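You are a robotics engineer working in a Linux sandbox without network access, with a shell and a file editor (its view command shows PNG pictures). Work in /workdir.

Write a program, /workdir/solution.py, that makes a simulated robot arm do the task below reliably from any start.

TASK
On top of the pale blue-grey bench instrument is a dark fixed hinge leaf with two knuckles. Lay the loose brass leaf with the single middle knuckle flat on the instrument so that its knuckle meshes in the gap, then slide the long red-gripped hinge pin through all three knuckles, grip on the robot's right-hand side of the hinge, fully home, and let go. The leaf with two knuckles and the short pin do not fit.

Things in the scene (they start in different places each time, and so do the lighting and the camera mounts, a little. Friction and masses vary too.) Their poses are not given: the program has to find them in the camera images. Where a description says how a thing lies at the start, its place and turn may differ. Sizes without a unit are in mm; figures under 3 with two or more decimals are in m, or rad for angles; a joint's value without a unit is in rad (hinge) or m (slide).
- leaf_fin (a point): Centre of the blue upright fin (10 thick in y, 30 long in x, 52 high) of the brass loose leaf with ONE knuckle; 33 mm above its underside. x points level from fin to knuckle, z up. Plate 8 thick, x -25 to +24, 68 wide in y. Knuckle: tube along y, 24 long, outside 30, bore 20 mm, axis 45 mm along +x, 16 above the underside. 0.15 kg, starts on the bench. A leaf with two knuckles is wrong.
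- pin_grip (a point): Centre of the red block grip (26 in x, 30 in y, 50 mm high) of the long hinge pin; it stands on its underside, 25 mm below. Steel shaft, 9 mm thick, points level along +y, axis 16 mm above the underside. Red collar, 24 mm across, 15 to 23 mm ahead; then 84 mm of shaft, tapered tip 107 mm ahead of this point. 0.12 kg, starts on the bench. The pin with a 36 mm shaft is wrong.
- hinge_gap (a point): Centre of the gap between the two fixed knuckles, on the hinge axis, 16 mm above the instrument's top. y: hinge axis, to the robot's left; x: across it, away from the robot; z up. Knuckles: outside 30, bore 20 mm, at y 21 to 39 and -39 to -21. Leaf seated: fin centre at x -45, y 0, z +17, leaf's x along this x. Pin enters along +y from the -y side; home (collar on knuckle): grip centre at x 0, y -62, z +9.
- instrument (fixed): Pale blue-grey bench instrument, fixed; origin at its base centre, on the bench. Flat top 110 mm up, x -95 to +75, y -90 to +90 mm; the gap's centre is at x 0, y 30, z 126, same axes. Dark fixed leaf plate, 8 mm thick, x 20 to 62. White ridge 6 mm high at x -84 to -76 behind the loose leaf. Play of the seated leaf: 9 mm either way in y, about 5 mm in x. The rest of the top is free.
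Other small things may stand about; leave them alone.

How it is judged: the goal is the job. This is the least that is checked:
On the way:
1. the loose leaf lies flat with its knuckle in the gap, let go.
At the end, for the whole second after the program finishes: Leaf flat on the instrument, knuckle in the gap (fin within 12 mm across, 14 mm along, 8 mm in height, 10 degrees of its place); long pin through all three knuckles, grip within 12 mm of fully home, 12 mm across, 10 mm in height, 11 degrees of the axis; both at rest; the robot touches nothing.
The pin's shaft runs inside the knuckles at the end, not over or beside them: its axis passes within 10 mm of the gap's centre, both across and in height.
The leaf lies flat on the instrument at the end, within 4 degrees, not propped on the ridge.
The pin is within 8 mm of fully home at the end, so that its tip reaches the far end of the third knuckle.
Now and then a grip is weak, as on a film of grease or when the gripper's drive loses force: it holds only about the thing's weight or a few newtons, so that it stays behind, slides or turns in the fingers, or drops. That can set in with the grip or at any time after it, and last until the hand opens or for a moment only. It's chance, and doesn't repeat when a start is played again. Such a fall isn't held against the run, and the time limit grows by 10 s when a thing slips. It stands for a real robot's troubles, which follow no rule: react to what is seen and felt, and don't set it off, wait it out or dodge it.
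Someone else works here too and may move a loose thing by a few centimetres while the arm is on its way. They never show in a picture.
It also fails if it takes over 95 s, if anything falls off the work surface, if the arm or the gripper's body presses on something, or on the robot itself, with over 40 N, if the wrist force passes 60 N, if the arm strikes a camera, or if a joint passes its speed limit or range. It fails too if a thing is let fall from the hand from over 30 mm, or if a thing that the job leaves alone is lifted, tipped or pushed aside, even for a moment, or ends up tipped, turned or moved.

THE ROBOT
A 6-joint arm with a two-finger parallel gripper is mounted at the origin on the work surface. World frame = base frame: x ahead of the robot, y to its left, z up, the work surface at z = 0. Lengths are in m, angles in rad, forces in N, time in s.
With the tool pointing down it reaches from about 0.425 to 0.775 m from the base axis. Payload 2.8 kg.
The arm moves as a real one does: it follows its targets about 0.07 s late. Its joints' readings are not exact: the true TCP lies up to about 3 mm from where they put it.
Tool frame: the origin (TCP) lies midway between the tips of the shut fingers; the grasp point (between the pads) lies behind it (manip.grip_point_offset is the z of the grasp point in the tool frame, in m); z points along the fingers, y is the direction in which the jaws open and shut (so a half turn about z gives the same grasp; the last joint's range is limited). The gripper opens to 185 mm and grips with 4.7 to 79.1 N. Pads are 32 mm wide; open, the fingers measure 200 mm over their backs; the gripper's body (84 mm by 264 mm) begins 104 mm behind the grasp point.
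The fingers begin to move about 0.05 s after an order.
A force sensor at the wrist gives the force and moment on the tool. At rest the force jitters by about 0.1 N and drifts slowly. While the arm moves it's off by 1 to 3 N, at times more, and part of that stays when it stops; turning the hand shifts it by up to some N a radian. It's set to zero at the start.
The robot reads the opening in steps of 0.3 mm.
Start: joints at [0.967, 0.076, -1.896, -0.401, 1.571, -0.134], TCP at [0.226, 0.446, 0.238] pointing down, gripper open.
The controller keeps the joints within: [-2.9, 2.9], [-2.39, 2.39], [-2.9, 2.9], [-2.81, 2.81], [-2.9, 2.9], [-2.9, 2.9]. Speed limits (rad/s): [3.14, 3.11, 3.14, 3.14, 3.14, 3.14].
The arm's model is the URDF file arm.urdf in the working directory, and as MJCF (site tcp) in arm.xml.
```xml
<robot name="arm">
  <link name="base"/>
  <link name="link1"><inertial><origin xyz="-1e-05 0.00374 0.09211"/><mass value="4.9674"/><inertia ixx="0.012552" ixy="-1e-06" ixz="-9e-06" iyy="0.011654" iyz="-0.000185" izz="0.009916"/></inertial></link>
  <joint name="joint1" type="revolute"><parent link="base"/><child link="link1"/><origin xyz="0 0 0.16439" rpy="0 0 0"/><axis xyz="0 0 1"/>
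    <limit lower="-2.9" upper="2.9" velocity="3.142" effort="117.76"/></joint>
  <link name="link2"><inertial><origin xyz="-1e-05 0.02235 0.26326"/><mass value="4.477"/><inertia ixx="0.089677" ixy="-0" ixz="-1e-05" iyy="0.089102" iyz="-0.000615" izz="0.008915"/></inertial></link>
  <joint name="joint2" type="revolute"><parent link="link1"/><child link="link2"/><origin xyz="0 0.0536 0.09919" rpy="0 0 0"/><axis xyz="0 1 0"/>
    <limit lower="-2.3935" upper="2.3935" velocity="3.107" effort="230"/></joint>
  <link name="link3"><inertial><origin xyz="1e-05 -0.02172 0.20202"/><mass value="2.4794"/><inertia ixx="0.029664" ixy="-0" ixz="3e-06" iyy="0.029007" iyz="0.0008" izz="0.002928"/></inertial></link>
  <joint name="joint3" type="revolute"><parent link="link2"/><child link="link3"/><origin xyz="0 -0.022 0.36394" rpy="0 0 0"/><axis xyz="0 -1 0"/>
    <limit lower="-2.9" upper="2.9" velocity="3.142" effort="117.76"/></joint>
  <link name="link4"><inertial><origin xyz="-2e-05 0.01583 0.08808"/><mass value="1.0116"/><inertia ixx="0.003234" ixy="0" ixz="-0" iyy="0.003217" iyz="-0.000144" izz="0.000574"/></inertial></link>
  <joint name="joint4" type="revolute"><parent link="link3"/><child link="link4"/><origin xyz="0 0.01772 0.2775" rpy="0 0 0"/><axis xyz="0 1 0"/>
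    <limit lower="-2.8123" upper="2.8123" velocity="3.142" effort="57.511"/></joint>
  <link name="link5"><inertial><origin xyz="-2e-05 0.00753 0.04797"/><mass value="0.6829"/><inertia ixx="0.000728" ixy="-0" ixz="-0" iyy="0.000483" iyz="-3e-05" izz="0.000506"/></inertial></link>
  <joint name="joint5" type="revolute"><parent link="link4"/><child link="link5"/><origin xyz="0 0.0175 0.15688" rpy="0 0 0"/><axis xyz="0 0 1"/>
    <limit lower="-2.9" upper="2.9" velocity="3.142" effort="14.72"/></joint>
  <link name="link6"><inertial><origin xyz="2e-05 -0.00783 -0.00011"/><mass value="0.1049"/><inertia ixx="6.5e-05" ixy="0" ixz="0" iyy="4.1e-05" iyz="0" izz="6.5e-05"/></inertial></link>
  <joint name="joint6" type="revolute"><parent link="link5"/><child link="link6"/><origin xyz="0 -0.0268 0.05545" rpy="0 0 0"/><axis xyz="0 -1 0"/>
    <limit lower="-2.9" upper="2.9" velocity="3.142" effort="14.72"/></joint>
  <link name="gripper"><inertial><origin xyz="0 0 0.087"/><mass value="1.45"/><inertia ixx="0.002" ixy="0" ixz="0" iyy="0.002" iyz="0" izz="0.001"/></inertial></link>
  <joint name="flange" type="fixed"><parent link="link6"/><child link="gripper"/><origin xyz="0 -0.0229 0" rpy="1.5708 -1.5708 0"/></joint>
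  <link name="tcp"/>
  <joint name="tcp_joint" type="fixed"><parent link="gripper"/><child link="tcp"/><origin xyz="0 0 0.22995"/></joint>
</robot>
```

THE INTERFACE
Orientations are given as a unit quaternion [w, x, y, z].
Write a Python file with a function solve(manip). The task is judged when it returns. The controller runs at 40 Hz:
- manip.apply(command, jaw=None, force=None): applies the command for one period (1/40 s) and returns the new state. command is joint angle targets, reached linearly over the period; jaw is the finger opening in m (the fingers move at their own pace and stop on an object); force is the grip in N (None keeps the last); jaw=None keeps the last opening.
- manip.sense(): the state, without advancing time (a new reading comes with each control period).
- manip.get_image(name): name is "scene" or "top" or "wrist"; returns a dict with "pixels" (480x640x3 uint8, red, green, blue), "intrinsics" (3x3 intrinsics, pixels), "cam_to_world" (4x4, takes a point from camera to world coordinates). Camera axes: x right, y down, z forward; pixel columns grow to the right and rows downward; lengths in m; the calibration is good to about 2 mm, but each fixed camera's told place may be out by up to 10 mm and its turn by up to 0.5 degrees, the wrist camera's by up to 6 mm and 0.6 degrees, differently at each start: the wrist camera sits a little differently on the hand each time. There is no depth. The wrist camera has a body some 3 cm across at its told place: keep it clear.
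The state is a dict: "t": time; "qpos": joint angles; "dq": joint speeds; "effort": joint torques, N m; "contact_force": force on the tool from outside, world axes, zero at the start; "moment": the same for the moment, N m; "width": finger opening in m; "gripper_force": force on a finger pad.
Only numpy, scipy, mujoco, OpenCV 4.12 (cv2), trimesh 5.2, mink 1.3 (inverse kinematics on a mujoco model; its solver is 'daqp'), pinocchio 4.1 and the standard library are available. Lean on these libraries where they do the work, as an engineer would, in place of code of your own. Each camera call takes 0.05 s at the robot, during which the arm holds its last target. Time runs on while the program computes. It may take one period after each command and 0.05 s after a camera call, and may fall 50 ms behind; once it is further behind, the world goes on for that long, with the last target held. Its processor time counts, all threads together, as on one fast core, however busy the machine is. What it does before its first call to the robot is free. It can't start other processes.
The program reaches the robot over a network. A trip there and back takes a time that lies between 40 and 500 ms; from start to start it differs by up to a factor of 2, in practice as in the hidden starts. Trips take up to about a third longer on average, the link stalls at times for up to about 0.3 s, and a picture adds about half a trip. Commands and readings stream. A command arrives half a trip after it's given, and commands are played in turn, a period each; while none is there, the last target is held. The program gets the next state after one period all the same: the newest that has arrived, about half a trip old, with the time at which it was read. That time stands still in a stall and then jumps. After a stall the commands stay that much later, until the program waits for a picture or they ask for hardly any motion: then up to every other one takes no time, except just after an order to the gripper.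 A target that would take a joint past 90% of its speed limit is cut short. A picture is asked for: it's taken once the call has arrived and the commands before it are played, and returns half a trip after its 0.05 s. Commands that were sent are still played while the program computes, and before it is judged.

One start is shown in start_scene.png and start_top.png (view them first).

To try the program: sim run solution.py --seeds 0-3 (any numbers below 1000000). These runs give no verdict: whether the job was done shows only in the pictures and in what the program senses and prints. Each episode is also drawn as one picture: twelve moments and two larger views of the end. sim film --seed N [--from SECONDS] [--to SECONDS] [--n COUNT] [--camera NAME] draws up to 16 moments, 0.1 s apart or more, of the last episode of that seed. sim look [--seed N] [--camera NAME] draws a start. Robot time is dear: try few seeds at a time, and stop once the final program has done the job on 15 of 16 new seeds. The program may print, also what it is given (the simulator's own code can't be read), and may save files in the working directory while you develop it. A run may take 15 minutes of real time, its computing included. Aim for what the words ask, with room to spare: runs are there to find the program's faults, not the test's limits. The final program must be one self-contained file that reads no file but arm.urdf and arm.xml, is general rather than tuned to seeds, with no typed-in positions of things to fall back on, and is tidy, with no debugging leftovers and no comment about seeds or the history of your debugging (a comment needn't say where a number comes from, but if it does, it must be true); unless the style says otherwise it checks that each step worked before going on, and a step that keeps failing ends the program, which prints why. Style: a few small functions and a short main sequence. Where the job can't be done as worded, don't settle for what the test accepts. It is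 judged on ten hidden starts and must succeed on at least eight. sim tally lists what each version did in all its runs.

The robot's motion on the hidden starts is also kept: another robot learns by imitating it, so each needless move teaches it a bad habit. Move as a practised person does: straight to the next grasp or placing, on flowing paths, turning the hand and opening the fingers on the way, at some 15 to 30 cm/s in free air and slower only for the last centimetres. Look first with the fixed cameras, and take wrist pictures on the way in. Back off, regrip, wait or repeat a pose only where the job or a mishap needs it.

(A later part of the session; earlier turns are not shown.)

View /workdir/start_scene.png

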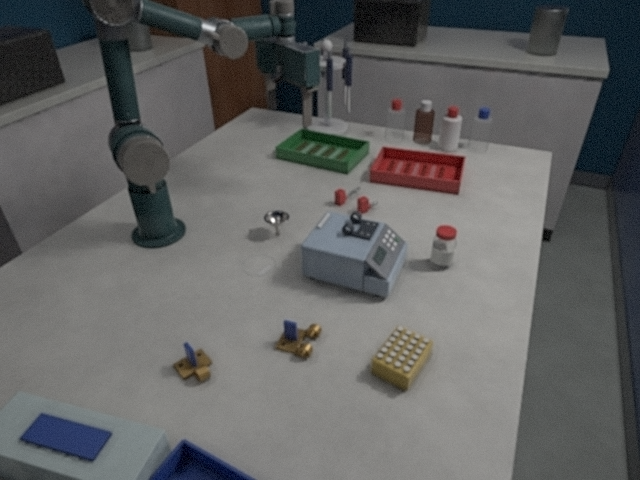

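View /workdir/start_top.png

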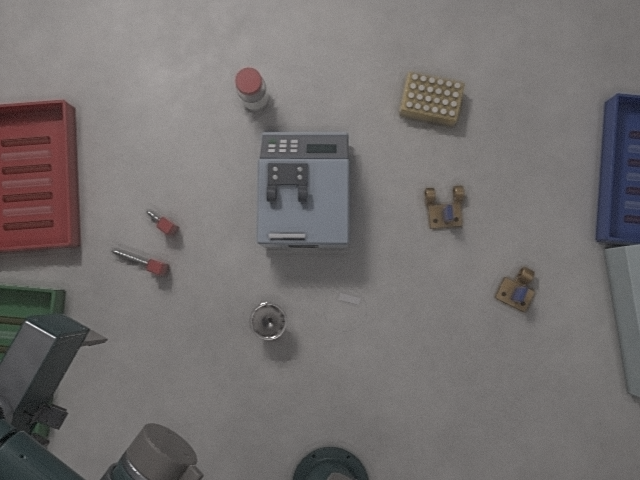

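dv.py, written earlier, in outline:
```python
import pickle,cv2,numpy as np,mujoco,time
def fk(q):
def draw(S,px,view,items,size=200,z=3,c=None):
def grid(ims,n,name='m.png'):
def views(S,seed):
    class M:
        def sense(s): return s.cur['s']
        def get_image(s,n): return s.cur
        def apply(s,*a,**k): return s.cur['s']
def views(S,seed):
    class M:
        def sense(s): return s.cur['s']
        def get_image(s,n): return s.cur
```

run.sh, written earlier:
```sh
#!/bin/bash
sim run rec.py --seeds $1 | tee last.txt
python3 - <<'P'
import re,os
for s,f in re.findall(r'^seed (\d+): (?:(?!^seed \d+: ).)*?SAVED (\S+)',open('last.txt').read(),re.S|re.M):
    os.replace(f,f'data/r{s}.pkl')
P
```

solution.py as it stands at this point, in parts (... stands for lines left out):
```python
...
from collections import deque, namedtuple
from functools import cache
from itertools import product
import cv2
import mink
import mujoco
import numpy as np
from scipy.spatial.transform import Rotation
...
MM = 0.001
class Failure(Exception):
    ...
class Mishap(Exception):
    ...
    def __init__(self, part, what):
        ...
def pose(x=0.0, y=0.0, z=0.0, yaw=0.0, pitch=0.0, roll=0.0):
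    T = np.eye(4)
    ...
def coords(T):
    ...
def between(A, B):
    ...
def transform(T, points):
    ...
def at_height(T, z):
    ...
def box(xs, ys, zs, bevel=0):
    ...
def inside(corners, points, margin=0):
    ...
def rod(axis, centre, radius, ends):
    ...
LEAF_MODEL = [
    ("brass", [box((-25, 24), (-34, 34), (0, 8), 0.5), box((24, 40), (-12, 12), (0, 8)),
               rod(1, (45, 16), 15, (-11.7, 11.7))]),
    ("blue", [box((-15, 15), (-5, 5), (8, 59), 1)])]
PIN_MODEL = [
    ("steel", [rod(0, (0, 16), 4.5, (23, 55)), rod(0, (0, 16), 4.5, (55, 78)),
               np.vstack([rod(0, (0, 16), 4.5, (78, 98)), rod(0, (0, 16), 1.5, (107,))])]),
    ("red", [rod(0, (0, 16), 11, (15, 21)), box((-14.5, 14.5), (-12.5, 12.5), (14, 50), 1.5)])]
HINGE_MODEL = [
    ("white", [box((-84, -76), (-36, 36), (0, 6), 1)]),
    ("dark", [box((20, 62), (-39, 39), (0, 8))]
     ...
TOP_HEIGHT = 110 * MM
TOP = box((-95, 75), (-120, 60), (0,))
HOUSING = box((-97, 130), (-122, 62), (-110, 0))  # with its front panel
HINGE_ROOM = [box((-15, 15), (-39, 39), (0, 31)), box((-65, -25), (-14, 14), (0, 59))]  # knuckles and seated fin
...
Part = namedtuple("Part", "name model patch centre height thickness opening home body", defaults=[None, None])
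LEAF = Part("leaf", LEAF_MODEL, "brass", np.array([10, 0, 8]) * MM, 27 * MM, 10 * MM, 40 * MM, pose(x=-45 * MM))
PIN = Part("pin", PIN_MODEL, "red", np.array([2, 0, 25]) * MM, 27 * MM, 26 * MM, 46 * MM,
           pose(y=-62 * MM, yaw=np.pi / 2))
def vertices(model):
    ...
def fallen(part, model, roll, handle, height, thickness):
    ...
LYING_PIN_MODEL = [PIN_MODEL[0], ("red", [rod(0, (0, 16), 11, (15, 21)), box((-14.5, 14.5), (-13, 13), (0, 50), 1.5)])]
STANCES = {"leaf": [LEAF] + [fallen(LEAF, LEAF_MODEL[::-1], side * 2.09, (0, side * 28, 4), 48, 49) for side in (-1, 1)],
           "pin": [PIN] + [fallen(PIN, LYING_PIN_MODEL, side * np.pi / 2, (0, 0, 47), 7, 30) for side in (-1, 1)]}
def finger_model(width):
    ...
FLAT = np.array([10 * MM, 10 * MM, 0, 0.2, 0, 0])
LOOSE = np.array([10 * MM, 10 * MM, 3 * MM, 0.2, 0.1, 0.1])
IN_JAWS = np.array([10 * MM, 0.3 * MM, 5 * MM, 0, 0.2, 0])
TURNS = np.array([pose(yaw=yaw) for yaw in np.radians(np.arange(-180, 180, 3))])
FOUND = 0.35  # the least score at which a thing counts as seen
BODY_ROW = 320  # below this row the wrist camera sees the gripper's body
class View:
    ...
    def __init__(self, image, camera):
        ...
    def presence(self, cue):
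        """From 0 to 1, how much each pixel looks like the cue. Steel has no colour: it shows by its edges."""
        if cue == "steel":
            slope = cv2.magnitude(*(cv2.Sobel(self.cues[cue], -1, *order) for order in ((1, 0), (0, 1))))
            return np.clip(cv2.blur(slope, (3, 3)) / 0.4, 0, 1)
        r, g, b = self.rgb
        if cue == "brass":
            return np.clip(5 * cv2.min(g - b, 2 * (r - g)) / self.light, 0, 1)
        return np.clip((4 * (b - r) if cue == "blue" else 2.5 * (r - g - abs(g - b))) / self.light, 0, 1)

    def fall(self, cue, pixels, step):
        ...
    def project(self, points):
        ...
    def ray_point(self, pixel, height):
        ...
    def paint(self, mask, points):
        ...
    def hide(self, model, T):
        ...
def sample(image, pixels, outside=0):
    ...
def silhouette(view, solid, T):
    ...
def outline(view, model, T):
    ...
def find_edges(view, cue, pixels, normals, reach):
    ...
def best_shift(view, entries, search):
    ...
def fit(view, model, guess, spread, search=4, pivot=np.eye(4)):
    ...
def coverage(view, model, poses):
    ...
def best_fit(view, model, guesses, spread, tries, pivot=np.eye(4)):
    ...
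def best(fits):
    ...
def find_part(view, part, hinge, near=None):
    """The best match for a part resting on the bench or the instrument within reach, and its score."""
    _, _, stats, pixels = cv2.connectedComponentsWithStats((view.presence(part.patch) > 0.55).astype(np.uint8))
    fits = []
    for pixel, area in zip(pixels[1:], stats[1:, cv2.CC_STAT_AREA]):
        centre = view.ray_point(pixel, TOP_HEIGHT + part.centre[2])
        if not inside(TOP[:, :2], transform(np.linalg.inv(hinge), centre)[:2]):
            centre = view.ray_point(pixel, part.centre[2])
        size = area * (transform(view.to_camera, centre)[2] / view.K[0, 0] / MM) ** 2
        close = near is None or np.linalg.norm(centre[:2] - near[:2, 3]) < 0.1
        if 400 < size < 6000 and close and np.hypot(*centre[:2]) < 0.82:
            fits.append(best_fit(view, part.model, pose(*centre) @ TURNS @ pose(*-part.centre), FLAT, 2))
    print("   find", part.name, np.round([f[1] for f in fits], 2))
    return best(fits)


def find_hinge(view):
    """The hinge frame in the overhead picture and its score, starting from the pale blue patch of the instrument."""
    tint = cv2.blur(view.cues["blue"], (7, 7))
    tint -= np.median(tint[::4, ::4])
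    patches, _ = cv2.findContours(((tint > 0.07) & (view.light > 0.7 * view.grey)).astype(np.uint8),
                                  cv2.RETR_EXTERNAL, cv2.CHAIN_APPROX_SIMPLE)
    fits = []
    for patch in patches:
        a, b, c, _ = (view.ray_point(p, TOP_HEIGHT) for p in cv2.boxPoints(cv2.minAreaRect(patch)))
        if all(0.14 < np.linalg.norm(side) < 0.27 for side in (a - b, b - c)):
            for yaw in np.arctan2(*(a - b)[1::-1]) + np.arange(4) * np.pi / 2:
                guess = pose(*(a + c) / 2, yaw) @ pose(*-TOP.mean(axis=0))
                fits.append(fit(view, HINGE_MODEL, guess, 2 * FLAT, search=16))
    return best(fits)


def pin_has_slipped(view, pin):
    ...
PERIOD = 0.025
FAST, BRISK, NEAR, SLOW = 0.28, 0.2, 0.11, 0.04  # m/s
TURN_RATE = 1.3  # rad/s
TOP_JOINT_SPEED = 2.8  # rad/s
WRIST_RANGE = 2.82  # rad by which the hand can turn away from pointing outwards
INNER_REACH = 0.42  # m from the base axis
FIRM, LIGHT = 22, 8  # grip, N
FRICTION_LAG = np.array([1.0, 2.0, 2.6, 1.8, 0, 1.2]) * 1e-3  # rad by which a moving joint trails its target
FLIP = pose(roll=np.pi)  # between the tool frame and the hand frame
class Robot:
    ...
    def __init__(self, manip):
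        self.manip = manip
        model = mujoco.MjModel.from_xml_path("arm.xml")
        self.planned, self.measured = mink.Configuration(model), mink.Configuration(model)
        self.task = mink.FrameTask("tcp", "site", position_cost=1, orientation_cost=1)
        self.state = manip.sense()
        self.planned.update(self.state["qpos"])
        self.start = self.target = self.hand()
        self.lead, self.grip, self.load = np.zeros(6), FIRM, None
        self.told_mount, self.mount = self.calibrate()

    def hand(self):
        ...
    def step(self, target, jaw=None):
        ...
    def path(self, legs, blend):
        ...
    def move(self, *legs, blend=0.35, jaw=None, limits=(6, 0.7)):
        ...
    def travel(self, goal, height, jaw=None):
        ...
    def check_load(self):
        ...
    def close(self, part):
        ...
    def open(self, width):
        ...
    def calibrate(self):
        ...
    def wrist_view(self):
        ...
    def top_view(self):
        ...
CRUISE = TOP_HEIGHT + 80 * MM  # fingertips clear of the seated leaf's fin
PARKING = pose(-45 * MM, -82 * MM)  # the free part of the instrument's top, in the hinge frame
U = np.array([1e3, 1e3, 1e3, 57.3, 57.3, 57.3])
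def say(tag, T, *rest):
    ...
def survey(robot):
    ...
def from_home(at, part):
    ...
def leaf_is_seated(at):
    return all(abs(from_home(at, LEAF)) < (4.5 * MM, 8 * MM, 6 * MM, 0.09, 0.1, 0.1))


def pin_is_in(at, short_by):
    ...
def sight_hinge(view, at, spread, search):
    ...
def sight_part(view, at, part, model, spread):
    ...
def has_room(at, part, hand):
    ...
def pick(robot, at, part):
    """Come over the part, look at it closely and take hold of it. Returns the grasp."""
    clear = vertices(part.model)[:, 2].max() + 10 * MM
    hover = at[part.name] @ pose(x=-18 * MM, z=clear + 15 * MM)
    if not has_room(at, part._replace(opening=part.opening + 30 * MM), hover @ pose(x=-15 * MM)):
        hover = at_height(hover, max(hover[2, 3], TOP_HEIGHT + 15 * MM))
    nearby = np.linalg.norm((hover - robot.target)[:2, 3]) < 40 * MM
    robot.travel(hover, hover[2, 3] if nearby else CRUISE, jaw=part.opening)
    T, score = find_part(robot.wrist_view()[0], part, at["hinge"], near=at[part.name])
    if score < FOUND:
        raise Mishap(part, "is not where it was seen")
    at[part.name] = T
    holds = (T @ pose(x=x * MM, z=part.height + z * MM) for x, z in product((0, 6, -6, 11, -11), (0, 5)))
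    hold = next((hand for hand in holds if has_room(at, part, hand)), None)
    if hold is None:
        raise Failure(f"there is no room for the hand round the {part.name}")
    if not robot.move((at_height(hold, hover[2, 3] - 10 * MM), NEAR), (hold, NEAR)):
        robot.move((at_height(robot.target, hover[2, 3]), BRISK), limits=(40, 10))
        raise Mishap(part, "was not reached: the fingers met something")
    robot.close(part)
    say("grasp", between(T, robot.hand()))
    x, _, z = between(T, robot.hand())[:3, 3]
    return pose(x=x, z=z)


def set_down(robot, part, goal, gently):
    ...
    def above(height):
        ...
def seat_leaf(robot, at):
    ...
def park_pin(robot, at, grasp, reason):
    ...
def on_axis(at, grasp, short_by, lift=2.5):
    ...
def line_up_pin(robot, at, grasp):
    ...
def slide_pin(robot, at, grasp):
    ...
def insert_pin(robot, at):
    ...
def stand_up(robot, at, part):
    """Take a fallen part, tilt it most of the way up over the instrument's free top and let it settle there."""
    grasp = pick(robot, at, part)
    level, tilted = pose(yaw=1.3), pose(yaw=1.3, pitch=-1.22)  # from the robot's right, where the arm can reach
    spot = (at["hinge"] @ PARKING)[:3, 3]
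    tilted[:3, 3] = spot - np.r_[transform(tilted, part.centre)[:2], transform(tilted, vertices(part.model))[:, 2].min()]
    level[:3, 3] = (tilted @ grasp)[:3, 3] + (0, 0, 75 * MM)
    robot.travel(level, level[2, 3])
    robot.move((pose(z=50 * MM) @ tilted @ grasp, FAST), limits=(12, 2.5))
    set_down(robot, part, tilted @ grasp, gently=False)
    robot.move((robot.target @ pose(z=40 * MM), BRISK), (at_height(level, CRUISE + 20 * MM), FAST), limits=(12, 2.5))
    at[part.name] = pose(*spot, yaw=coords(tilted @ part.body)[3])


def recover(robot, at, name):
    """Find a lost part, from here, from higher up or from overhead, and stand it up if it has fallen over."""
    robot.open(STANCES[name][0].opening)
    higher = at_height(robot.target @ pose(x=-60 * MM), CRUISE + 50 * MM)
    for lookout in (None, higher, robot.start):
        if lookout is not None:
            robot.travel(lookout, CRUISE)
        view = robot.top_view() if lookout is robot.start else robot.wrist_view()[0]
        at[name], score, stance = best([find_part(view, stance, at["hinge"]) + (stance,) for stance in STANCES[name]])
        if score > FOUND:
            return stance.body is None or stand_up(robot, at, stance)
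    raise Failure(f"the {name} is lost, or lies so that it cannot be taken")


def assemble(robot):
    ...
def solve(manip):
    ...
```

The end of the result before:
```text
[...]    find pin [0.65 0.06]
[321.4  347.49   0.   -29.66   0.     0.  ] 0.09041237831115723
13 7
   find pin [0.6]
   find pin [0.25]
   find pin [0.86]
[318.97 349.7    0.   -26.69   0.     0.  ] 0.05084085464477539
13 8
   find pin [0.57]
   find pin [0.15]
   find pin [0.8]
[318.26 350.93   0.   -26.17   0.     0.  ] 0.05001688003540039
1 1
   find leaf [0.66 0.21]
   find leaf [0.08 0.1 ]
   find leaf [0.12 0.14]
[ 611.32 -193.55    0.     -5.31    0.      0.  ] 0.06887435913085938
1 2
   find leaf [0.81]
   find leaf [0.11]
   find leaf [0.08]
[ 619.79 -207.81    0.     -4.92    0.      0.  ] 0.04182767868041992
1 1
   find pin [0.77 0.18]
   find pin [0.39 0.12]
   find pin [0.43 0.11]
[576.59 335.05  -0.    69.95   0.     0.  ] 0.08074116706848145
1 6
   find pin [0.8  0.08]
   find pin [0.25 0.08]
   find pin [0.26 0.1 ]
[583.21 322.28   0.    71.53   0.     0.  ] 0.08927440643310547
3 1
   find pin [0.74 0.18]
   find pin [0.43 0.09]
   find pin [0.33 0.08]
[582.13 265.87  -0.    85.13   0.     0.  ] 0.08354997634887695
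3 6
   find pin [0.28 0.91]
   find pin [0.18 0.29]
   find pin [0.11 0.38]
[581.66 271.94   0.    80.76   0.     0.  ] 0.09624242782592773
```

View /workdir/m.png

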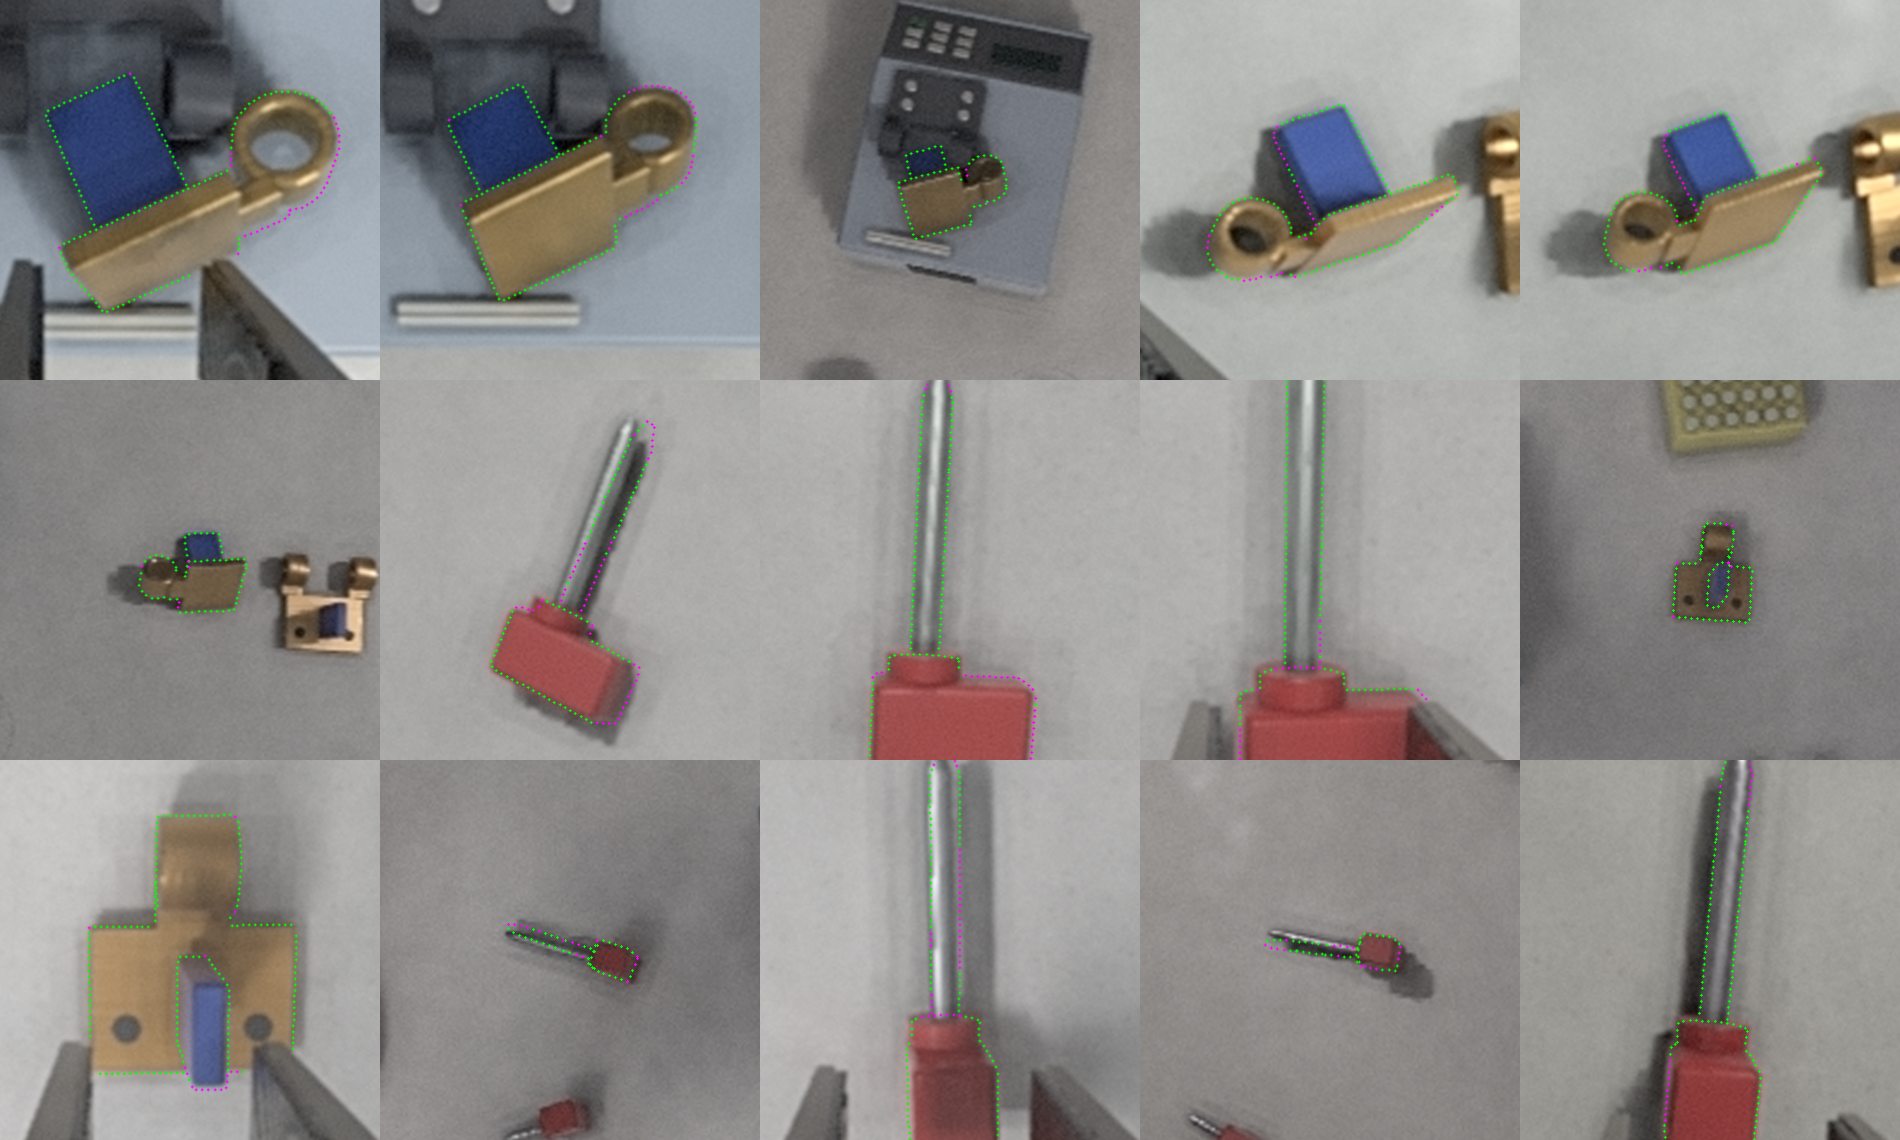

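```bash
cd /workdir; python3 - <<'E'
s=open('head.py').read()
def rep(a,b):
    global s
    assert s.count(a)==1,(a,s.count(a))
    s=s.replace(a,b)
rep('''def find_hinge(''','''def find_stance(view, part, hinge, near=None):
    """As find_part, but unless it clearly lies as expected also try its other stances. Adds the best stance."""
    expected = find_part(view, part, hinge, near) + (part,)
    others = [stance for stance in STANCES[part.name] if stance is not part and expected[1] < 0.7]
    return best([expected] + [find_part(view, stance, hinge, near) + (stance,) for stance in others])


def find_hinge(''')
open('head.py','w').write(s)
s=open('tail.py').read()
rep('''    T, score = find_part(robot.wrist_view()[0], part, at["hinge"], near=at[part.name])
    if score < FOUND:
        raise Mishap(part, "is not where it was seen")''','''    T, score, stance = find_stance(robot.wrist_view()[0], part, at["hinge"], near=at[part.name])
    if score < FOUND or stance is not part:
        raise Mishap(part, "does not lie as it seemed to")''')
rep('''best([find_part(view, stance, at["hinge"]) + (stance,) for stance in STANCES[name]])''','''find_stance(view, STANCES[name][0], at["hinge"])''')
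open('tail.py','w').write(s)
E
cat head.py tail.py > solution.py
./run.sh 11 '[[1,2,14,2],[3,2,14,2]]'; ./run.sh 12 '[[1,45,8,2]]'; ./run.sh 13 '[[2,45,8,2]]'
```

```text
seed 11: ran (44.79 s, 0.27 s of it while the program computed)
  peaks (forces smoothed over 0.04 s; joint_speed as a share of its limit): {'wrist_N': 16.14, 'joint_speed': 0.6}
  printed:
       find leaf [0.26 0.73]
       find pin [0.19 0.56]
       find leaf [0.77]
    grasp [ 0.5  0.2 26.3  0.   0.   0. ] []
    INJECT 1 2 14 2 t=6.3
    carried [-0.6  0.4 52.1  0.   0.1  0. ] [0.86]
    hinge [10.7  3.   0.   0.2  0.   0. ] [0.86]
    LEAF [-4.6 -0.9 -3.8 -0.1  1.9 -1.1] [0.95]
       find leaf [0.78]
    grasp [-1.5 -0.1 24.5  0.   0.3 -0.1] []
    carried [-1.3  0.3 28.9 -0.  -5.1  0. ] [0.85]
    hinge [ 0.1  0.1  0.  -0.2  0.   0. ] [0.92]
    LEAF [-1.2 -0.1 -3.4 -0.2  0.5 -0.9] [0.94]
       find pin [0.46]
       find pin [0.19]
       find pin [0.27]
    grasp [ 0.3  1.1 24.9  0.1  0.1  0.1] []
    INJECT 3 2 14 2 t=21.8
    the pin is not in the fingers: looking for it
       find pin [0.42]
       find pin [0.49 0.  ]
       find pin [0.26 0.  ]
       find pin [0.47]
       find pin [0.36]
       find pin [0.27]
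    grasp [ 1.7 -0.1  5.6  0.1 -0.1  0.1] []
       find pin [0.77]
    grasp [ 0.2 -1.3 25.6 -0.1  0.1 -0. ] []
       slip 0.3 0.76
       slip -0.8 0.1
    hinge [-0.  -0.3  0.  -0.1  0.   0. ] [0.79]
    LEAF at E [ 0.8  1.1 -3.4  0.1  0.5 -0.9] [0.96]
    slide True [-0.13  0.06 -1.18] [ 0.02 -0.01 -0.  ]
    LEAF [ 0.6 -0.1 -3.2  0.2 -0.7 -0.3] [0.99]
    hinge [-0.1 -0.4  0.   0.3  0.   0. ] [0.8]
    PIN [ 1.   0.9 -0.  -0.   0.   0. ] [0.97]
    done: the leaf is seated and the pin is home
    SAVED data/new_3661336.pkl t=43.4
seed 11 drawn, picture: /workdir/pics/film_29_11.png
1 run
seed 12: ran (29.86 s, 0.22 s of it while the program computed)
  peaks (forces smoothed over 0.04 s; joint_speed as a share of its limit): {'wrist_N': 4.79, 'joint_speed': 0.33}
  printed:
       find leaf [0.6 0.3]
       find pin [0.16 0.85]
       find leaf [0.79]
    grasp [-0.1 -0.1 25.6 -0.   0.1  0. ] []
    INJECT 1 45 8 2 t=7.3
    the leaf is not in the fingers: looking for it
       find leaf [0.69 0.21]
       find leaf [0.16 0.11]
       find leaf [0.24 0.11]
       find leaf [0.78]
    grasp [ 0.2  0.5 25.8  0.1  0.1  0. ] []
    carried [-0.1  0.3 28.8 -0.  -1.7 -0. ] [0.6]
    hinge [-0.1 -4.3  0.   0.1  0.   0. ] [0.85]
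    LEAF [-1.2 -0.  -4.3 -0.6  1.1 -0.5] [0.84]
       find pin [0.62]
       find pin [0.26]
       find pin [0.3]
    grasp [ 0.5  1.  25.7  0.1  0.1  0.1] []
       slip 0.1 0.54
       slip -2.7 0.11
    hinge [ 1.1 -0.9  0.  -0.2  0.   0. ] [0.74]
    LEAF at E [-0.5  2.4 -4.4  0.1  1.1 -0.5] [0.98]
    slide True [ 0.24  0.23 -0.57] [ 0.02 -0.02 -0.  ]
    LEAF [-0.6  0.7 -2.8  0.2 -0.1 -0. ] [0.96]
    hinge [-0.5 -0.   0.   0.   0.   0. ] [0.71]
    PIN [ 0.6 -0.3 -0.  -0.6  0.   0. ] [0.83]
    done: the leaf is seated and the pin is home
    SAVED data/new_3788337.pkl t=28.4
seed 12 drawn, picture: /workdir/pics/film_30_12.png
1 run
seed 13: stopped at 35.03 s: the force at the wrist passed 60 N (35.03 s, 0.29 s of it while the program computed)
  peaks (forces smoothed over 0.04 s; joint_speed as a share of its limit): {'wrist_N': 61.17, 'joint_speed': 0.57}; upsets: ['leaf was moved 32 mm at 3.4 s']
  printed:
       find leaf [0.58 0.25]
       find pin [0.08 0.58]
       find leaf [0.66]
       find leaf [0.07]
       find leaf [0.06]
    grasp [-1.4 -0.6 24.3 -0.1  0.2  0. ] []
    carried [-1.3  0.  27.   0.  -1.1 -0. ] [0.57]
    hinge [-8.2 -5.4  0.  -0.4  0.   0. ] [0.8]
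    LEAF [-0.7  0.3 -2.9 -0.6  0.1 -0.4] [0.8]
       find pin [0.94 0.13]
    grasp [-0.   2.5 24.2  0.2  0.1  0.3] []
    INJECT 2 45 8 2 t=17.3
    the pin is not in the fingers: looking for it
       find pin [0.46 0.13]
       find pin [0.39 0.09]
       find pin [0.64 0.07]
       find pin [0.81 0.01]
    grasp [ 1.  -1.3  5.2 -0.1 -0.1 -0.2] []
       find pin [0.66]
       find pin [0.24]
       find pin [0.21]
seed 13 drawn, picture: /workdir/pics/film_31_13.png
1 run
```

```bash
cd /workdir; sim film --seed 13 --from 23 --to 35 --n 16; sim film --seed 13 --from 28 --to 35 --n 12 --camera wrist; python3 - <<'E'
from dv import *
I,L=pickle.load(open(f'data/r11.pkl','rb'))
grid([cv2.resize(i['pixels'][:380,:,::-1],None,fx=.75,fy=.75) for i in I[2:]],4)
E
```

View /workdir/m.png

```text
picture: /workdir/pics/part_1_13.png
picture: /workdir/pics/part_2_13.png
```

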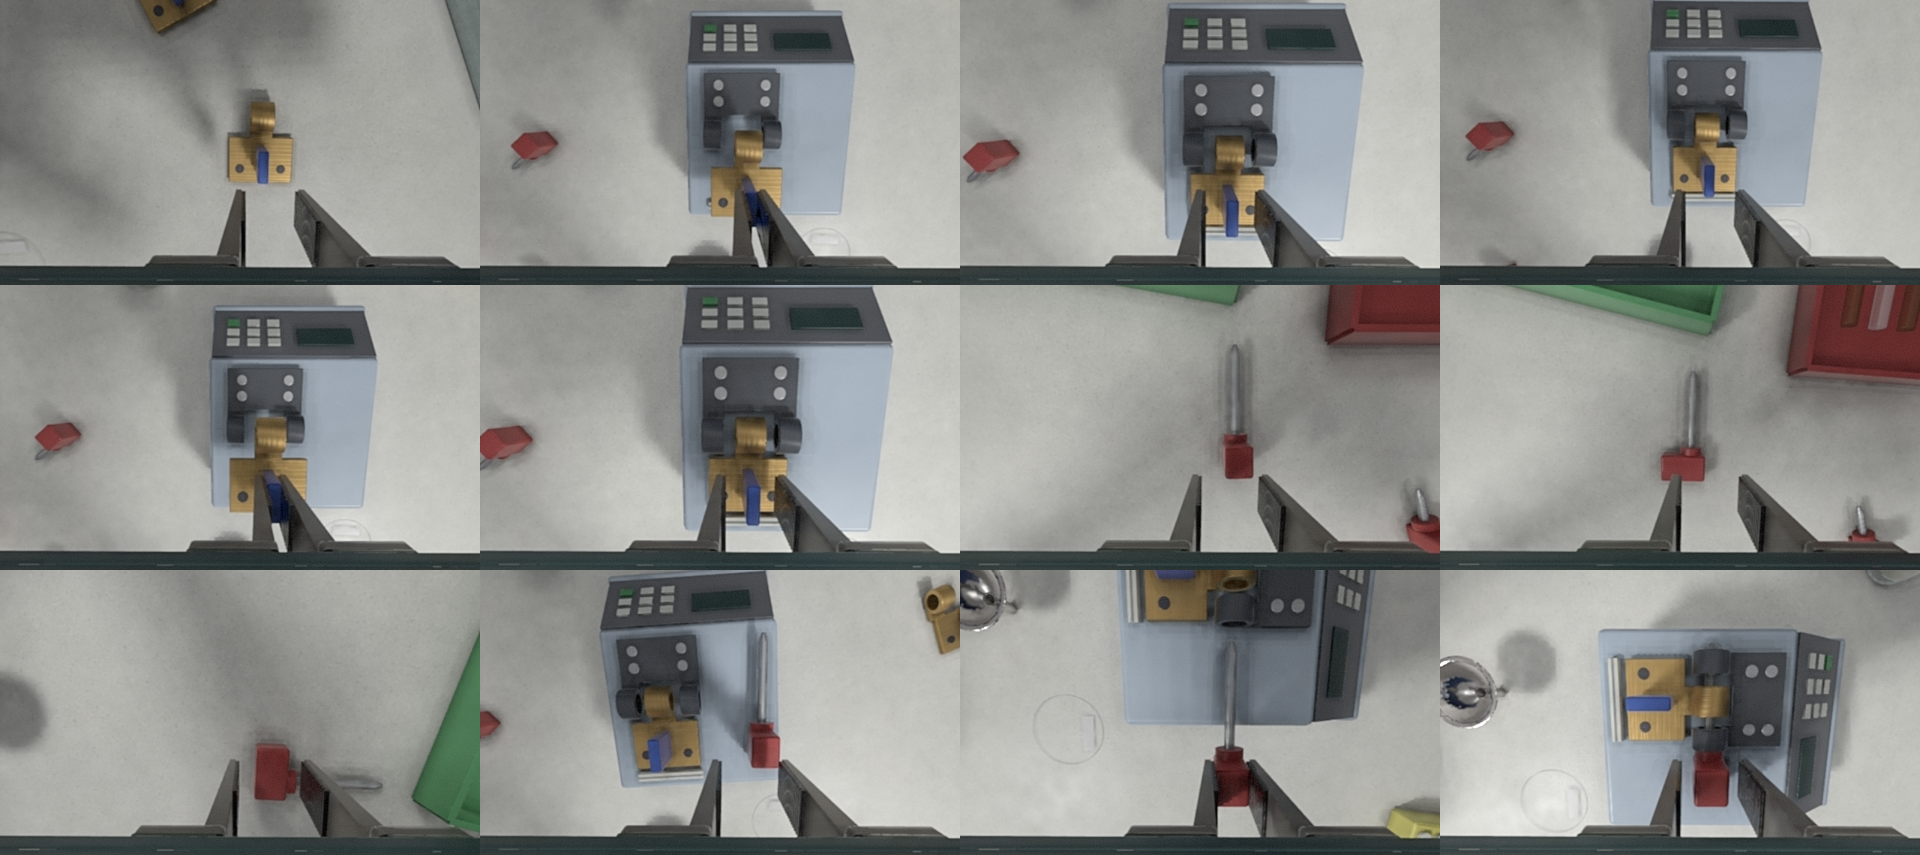

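View /workdir/pics/part_1_13.png

View /workdir/pics/part_2_13.png

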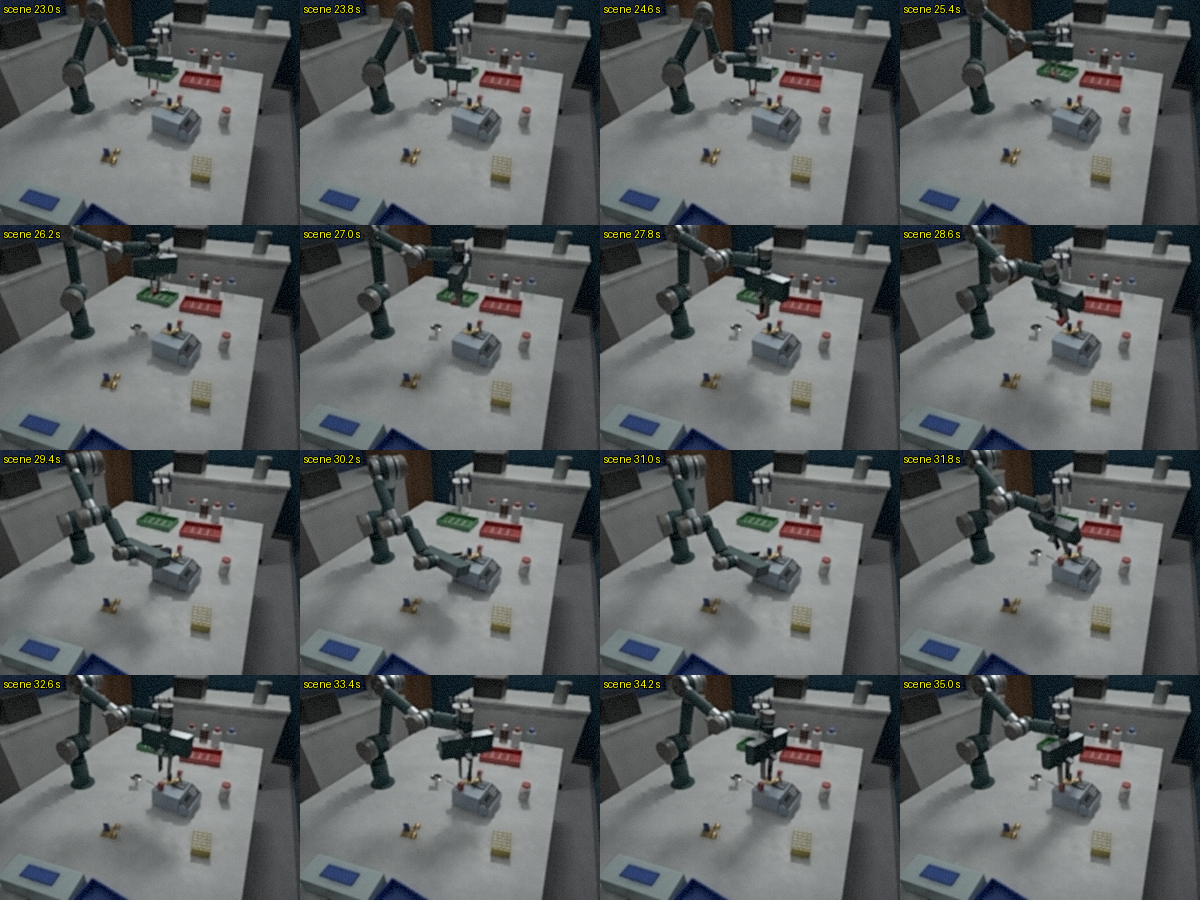

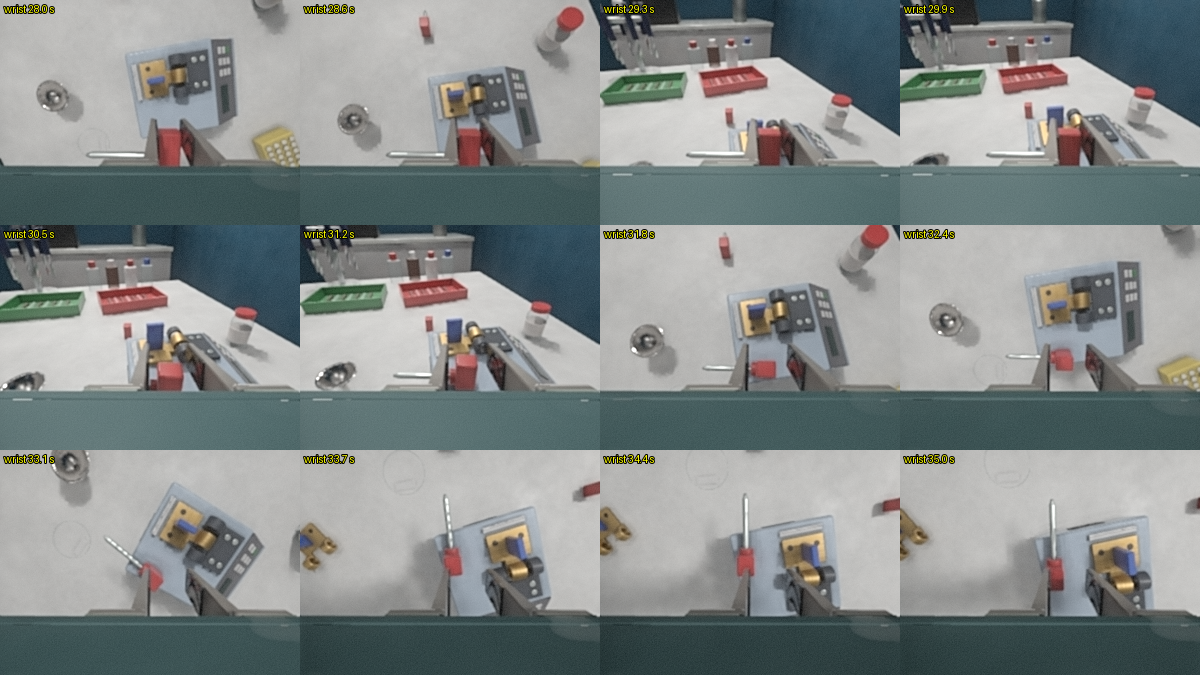

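```bash
cd /workdir; python3 - <<'E'
s=open('head.py').read()
def rep(a,b):
    global s
    assert s.count(a)==1,(a,s.count(a))
    s=s.replace(a,b)
rep('''    for pixel, area in zip(pixels[1:], stats[1:, cv2.CC_STAT_AREA]):
        centre = view.ray_point(pixel, TOP_HEIGHT + part.centre[2])
        if not inside(TOP[:, :2], transform(np.linalg.inv(hinge), centre)[:2]):
            centre = view.ray_point(pixel, part.centre[2])
        size = area * (transform(view.to_camera, centre)[2] / view.K[0, 0] / MM) ** 2
        close = near is None or np.linalg.norm(centre[:2] - near[:2, 3]) < 0.1
        if 400 < size < 6000 and close and np.hypot(*centre[:2]) < 0.82:
''','''    for (pixel, area), level in product(zip(pixels[1:], stats[1:, cv2.CC_STAT_AREA]), (0, TOP_HEIGHT)):
        centre = view.ray_point(pixel, level + part.centre[2])
        supported = inside(TOP[:, :2], transform(np.linalg.inv(hinge), centre)[:2], 15 * MM if level else 0) == (level > 0)
        size = area * (transform(view.to_camera, centre)[2] / view.K[0, 0] / MM) ** 2
        close = near is None or np.linalg.norm(centre[:2] - near[:2, 3]) < 0.1
        if supported and 400 < size < 6000 and close and np.hypot(*centre[:2]) < 0.82:
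''')
rep('''            return np.clip(cv2.blur(slope, (3, 3)) / 0.4, 0, 1)''','''            half_shaft = int(4 * MM * self.K[0, 0] / self.camera[2, 3]) | 1
            return np.clip(cv2.dilate(cv2.blur(slope, (3, 3)), np.ones((half_shaft, half_shaft))) / 0.4, 0, 1)''')
open('head.py','w').write(s)
s=open('tail.py').read()
rep("(4.5 * MM, 8 * MM, 6 * MM,","(4.5 * MM, 8 * MM, 10 * MM,")
rep('''spot = (at["hinge"] @ PARKING)[:3, 3]''','''spot = transform(at["hinge"] @ PARKING, np.array([0, 15 * MM, 0]))  # it settles towards the hand''')
rep("self.lead, self.grip, self.load = np.zeros(6), FIRM, None","self.lead, self.grip, self.load, self.approach_speed = np.zeros(6), FIRM, None, NEAR")
rep("(hold, NEAR)):","(hold, robot.approach_speed)):")
rep('''    robot.open(STANCES[name][0].opening)
''','''    robot.open(STANCES[name][0].opening)
    robot.approach_speed = SLOW
''')
rep('''    say("grasp", between(T, robot.hand()))''','''    say("grasp", between(T, robot.hand()), *(coords(between(at["hinge"], T)) * U)[:4])''')
open('tail.py','w').write(s)
E
cat head.py tail.py > solution.py
cat > t10.py <<'E'
from dv import *
import solution as S
from solution import *
for seed,k in [(i,6) for i in range(1,11)]+[(11,8),(11,9),(11,10),(11,11),(12,7)]:
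    V=views(S,seed);G,_=find_hinge(V[1][0]);print(seed,end='');T,_=find_part(V[k][0],PIN,G);print(coords(T)*U)
V=views(S,12);v,h,px=V[8];c=v.project(transform(h,np.array([.095,0,-.01])))
ch=np.clip(v.cues['warm']*500+200,0,255).astype(np.uint8)
f=lambda im:cv2.resize(cv2.getRectSubPix(np.ascontiguousarray(im),(90,90),tuple(map(float,c))),None,fx=5,fy=5,interpolation=cv2.INTER_CUBIC)
grid([f(px[...,::-1]),f(np.dstack([ch]*3))],2)
E
python3 t10.py | paste - -
```

View /workdir/m.png

```text
1   find pin [0.66 0.1 ]	[583.1  322.47   0.    75.54   0.     0.  ]
2   find pin [0.94 0.27]	[520.9  370.29   0.   111.18   0.     0.  ]
3   find pin [0.28 0.91]	[581.66 271.94   0.    80.76   0.     0.  ]
4   find pin [0.1  0.77]	[489.78 260.44   0.   111.16   0.     0.  ]
5   find pin [0.23 0.86]	[536.55 270.97   0.    84.8    0.     0.  ]
6   find pin [0.21 0.69]	[534.48 329.93   0.    69.12   0.     0.  ]
7   find pin [0.13 0.72]	[498.12 263.62   0.   112.7    0.     0.  ]
8   find pin [0.18 0.81]	[525.59 270.74   0.    79.09   0.     0.  ]
9   find pin [0.1  0.72]	[544.69 282.97   0.    81.36   0.     0.  ]
10   find pin [0.25 0.63 0.11]	[402.34 399.33   0.    75.76   0.     0.  ]
11   find pin [0.06 0.62 0.23]	[403.51 425.97   0.    99.86   0.     0.  ]
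11   find pin [0.34]	[379.82 422.87   0.    89.71   0.     0.  ]
11   find pin [0.49]	[383.71 422.77  -0.    96.22   0.     0.  ]
11   find pin [0.14 0.79]	[515.44 -10.31 110.   -14.82   0.     0.  ]
12   find pin [0.11 0.73]	[368.75 262.96   0.    90.65   0.     0.  ]
```

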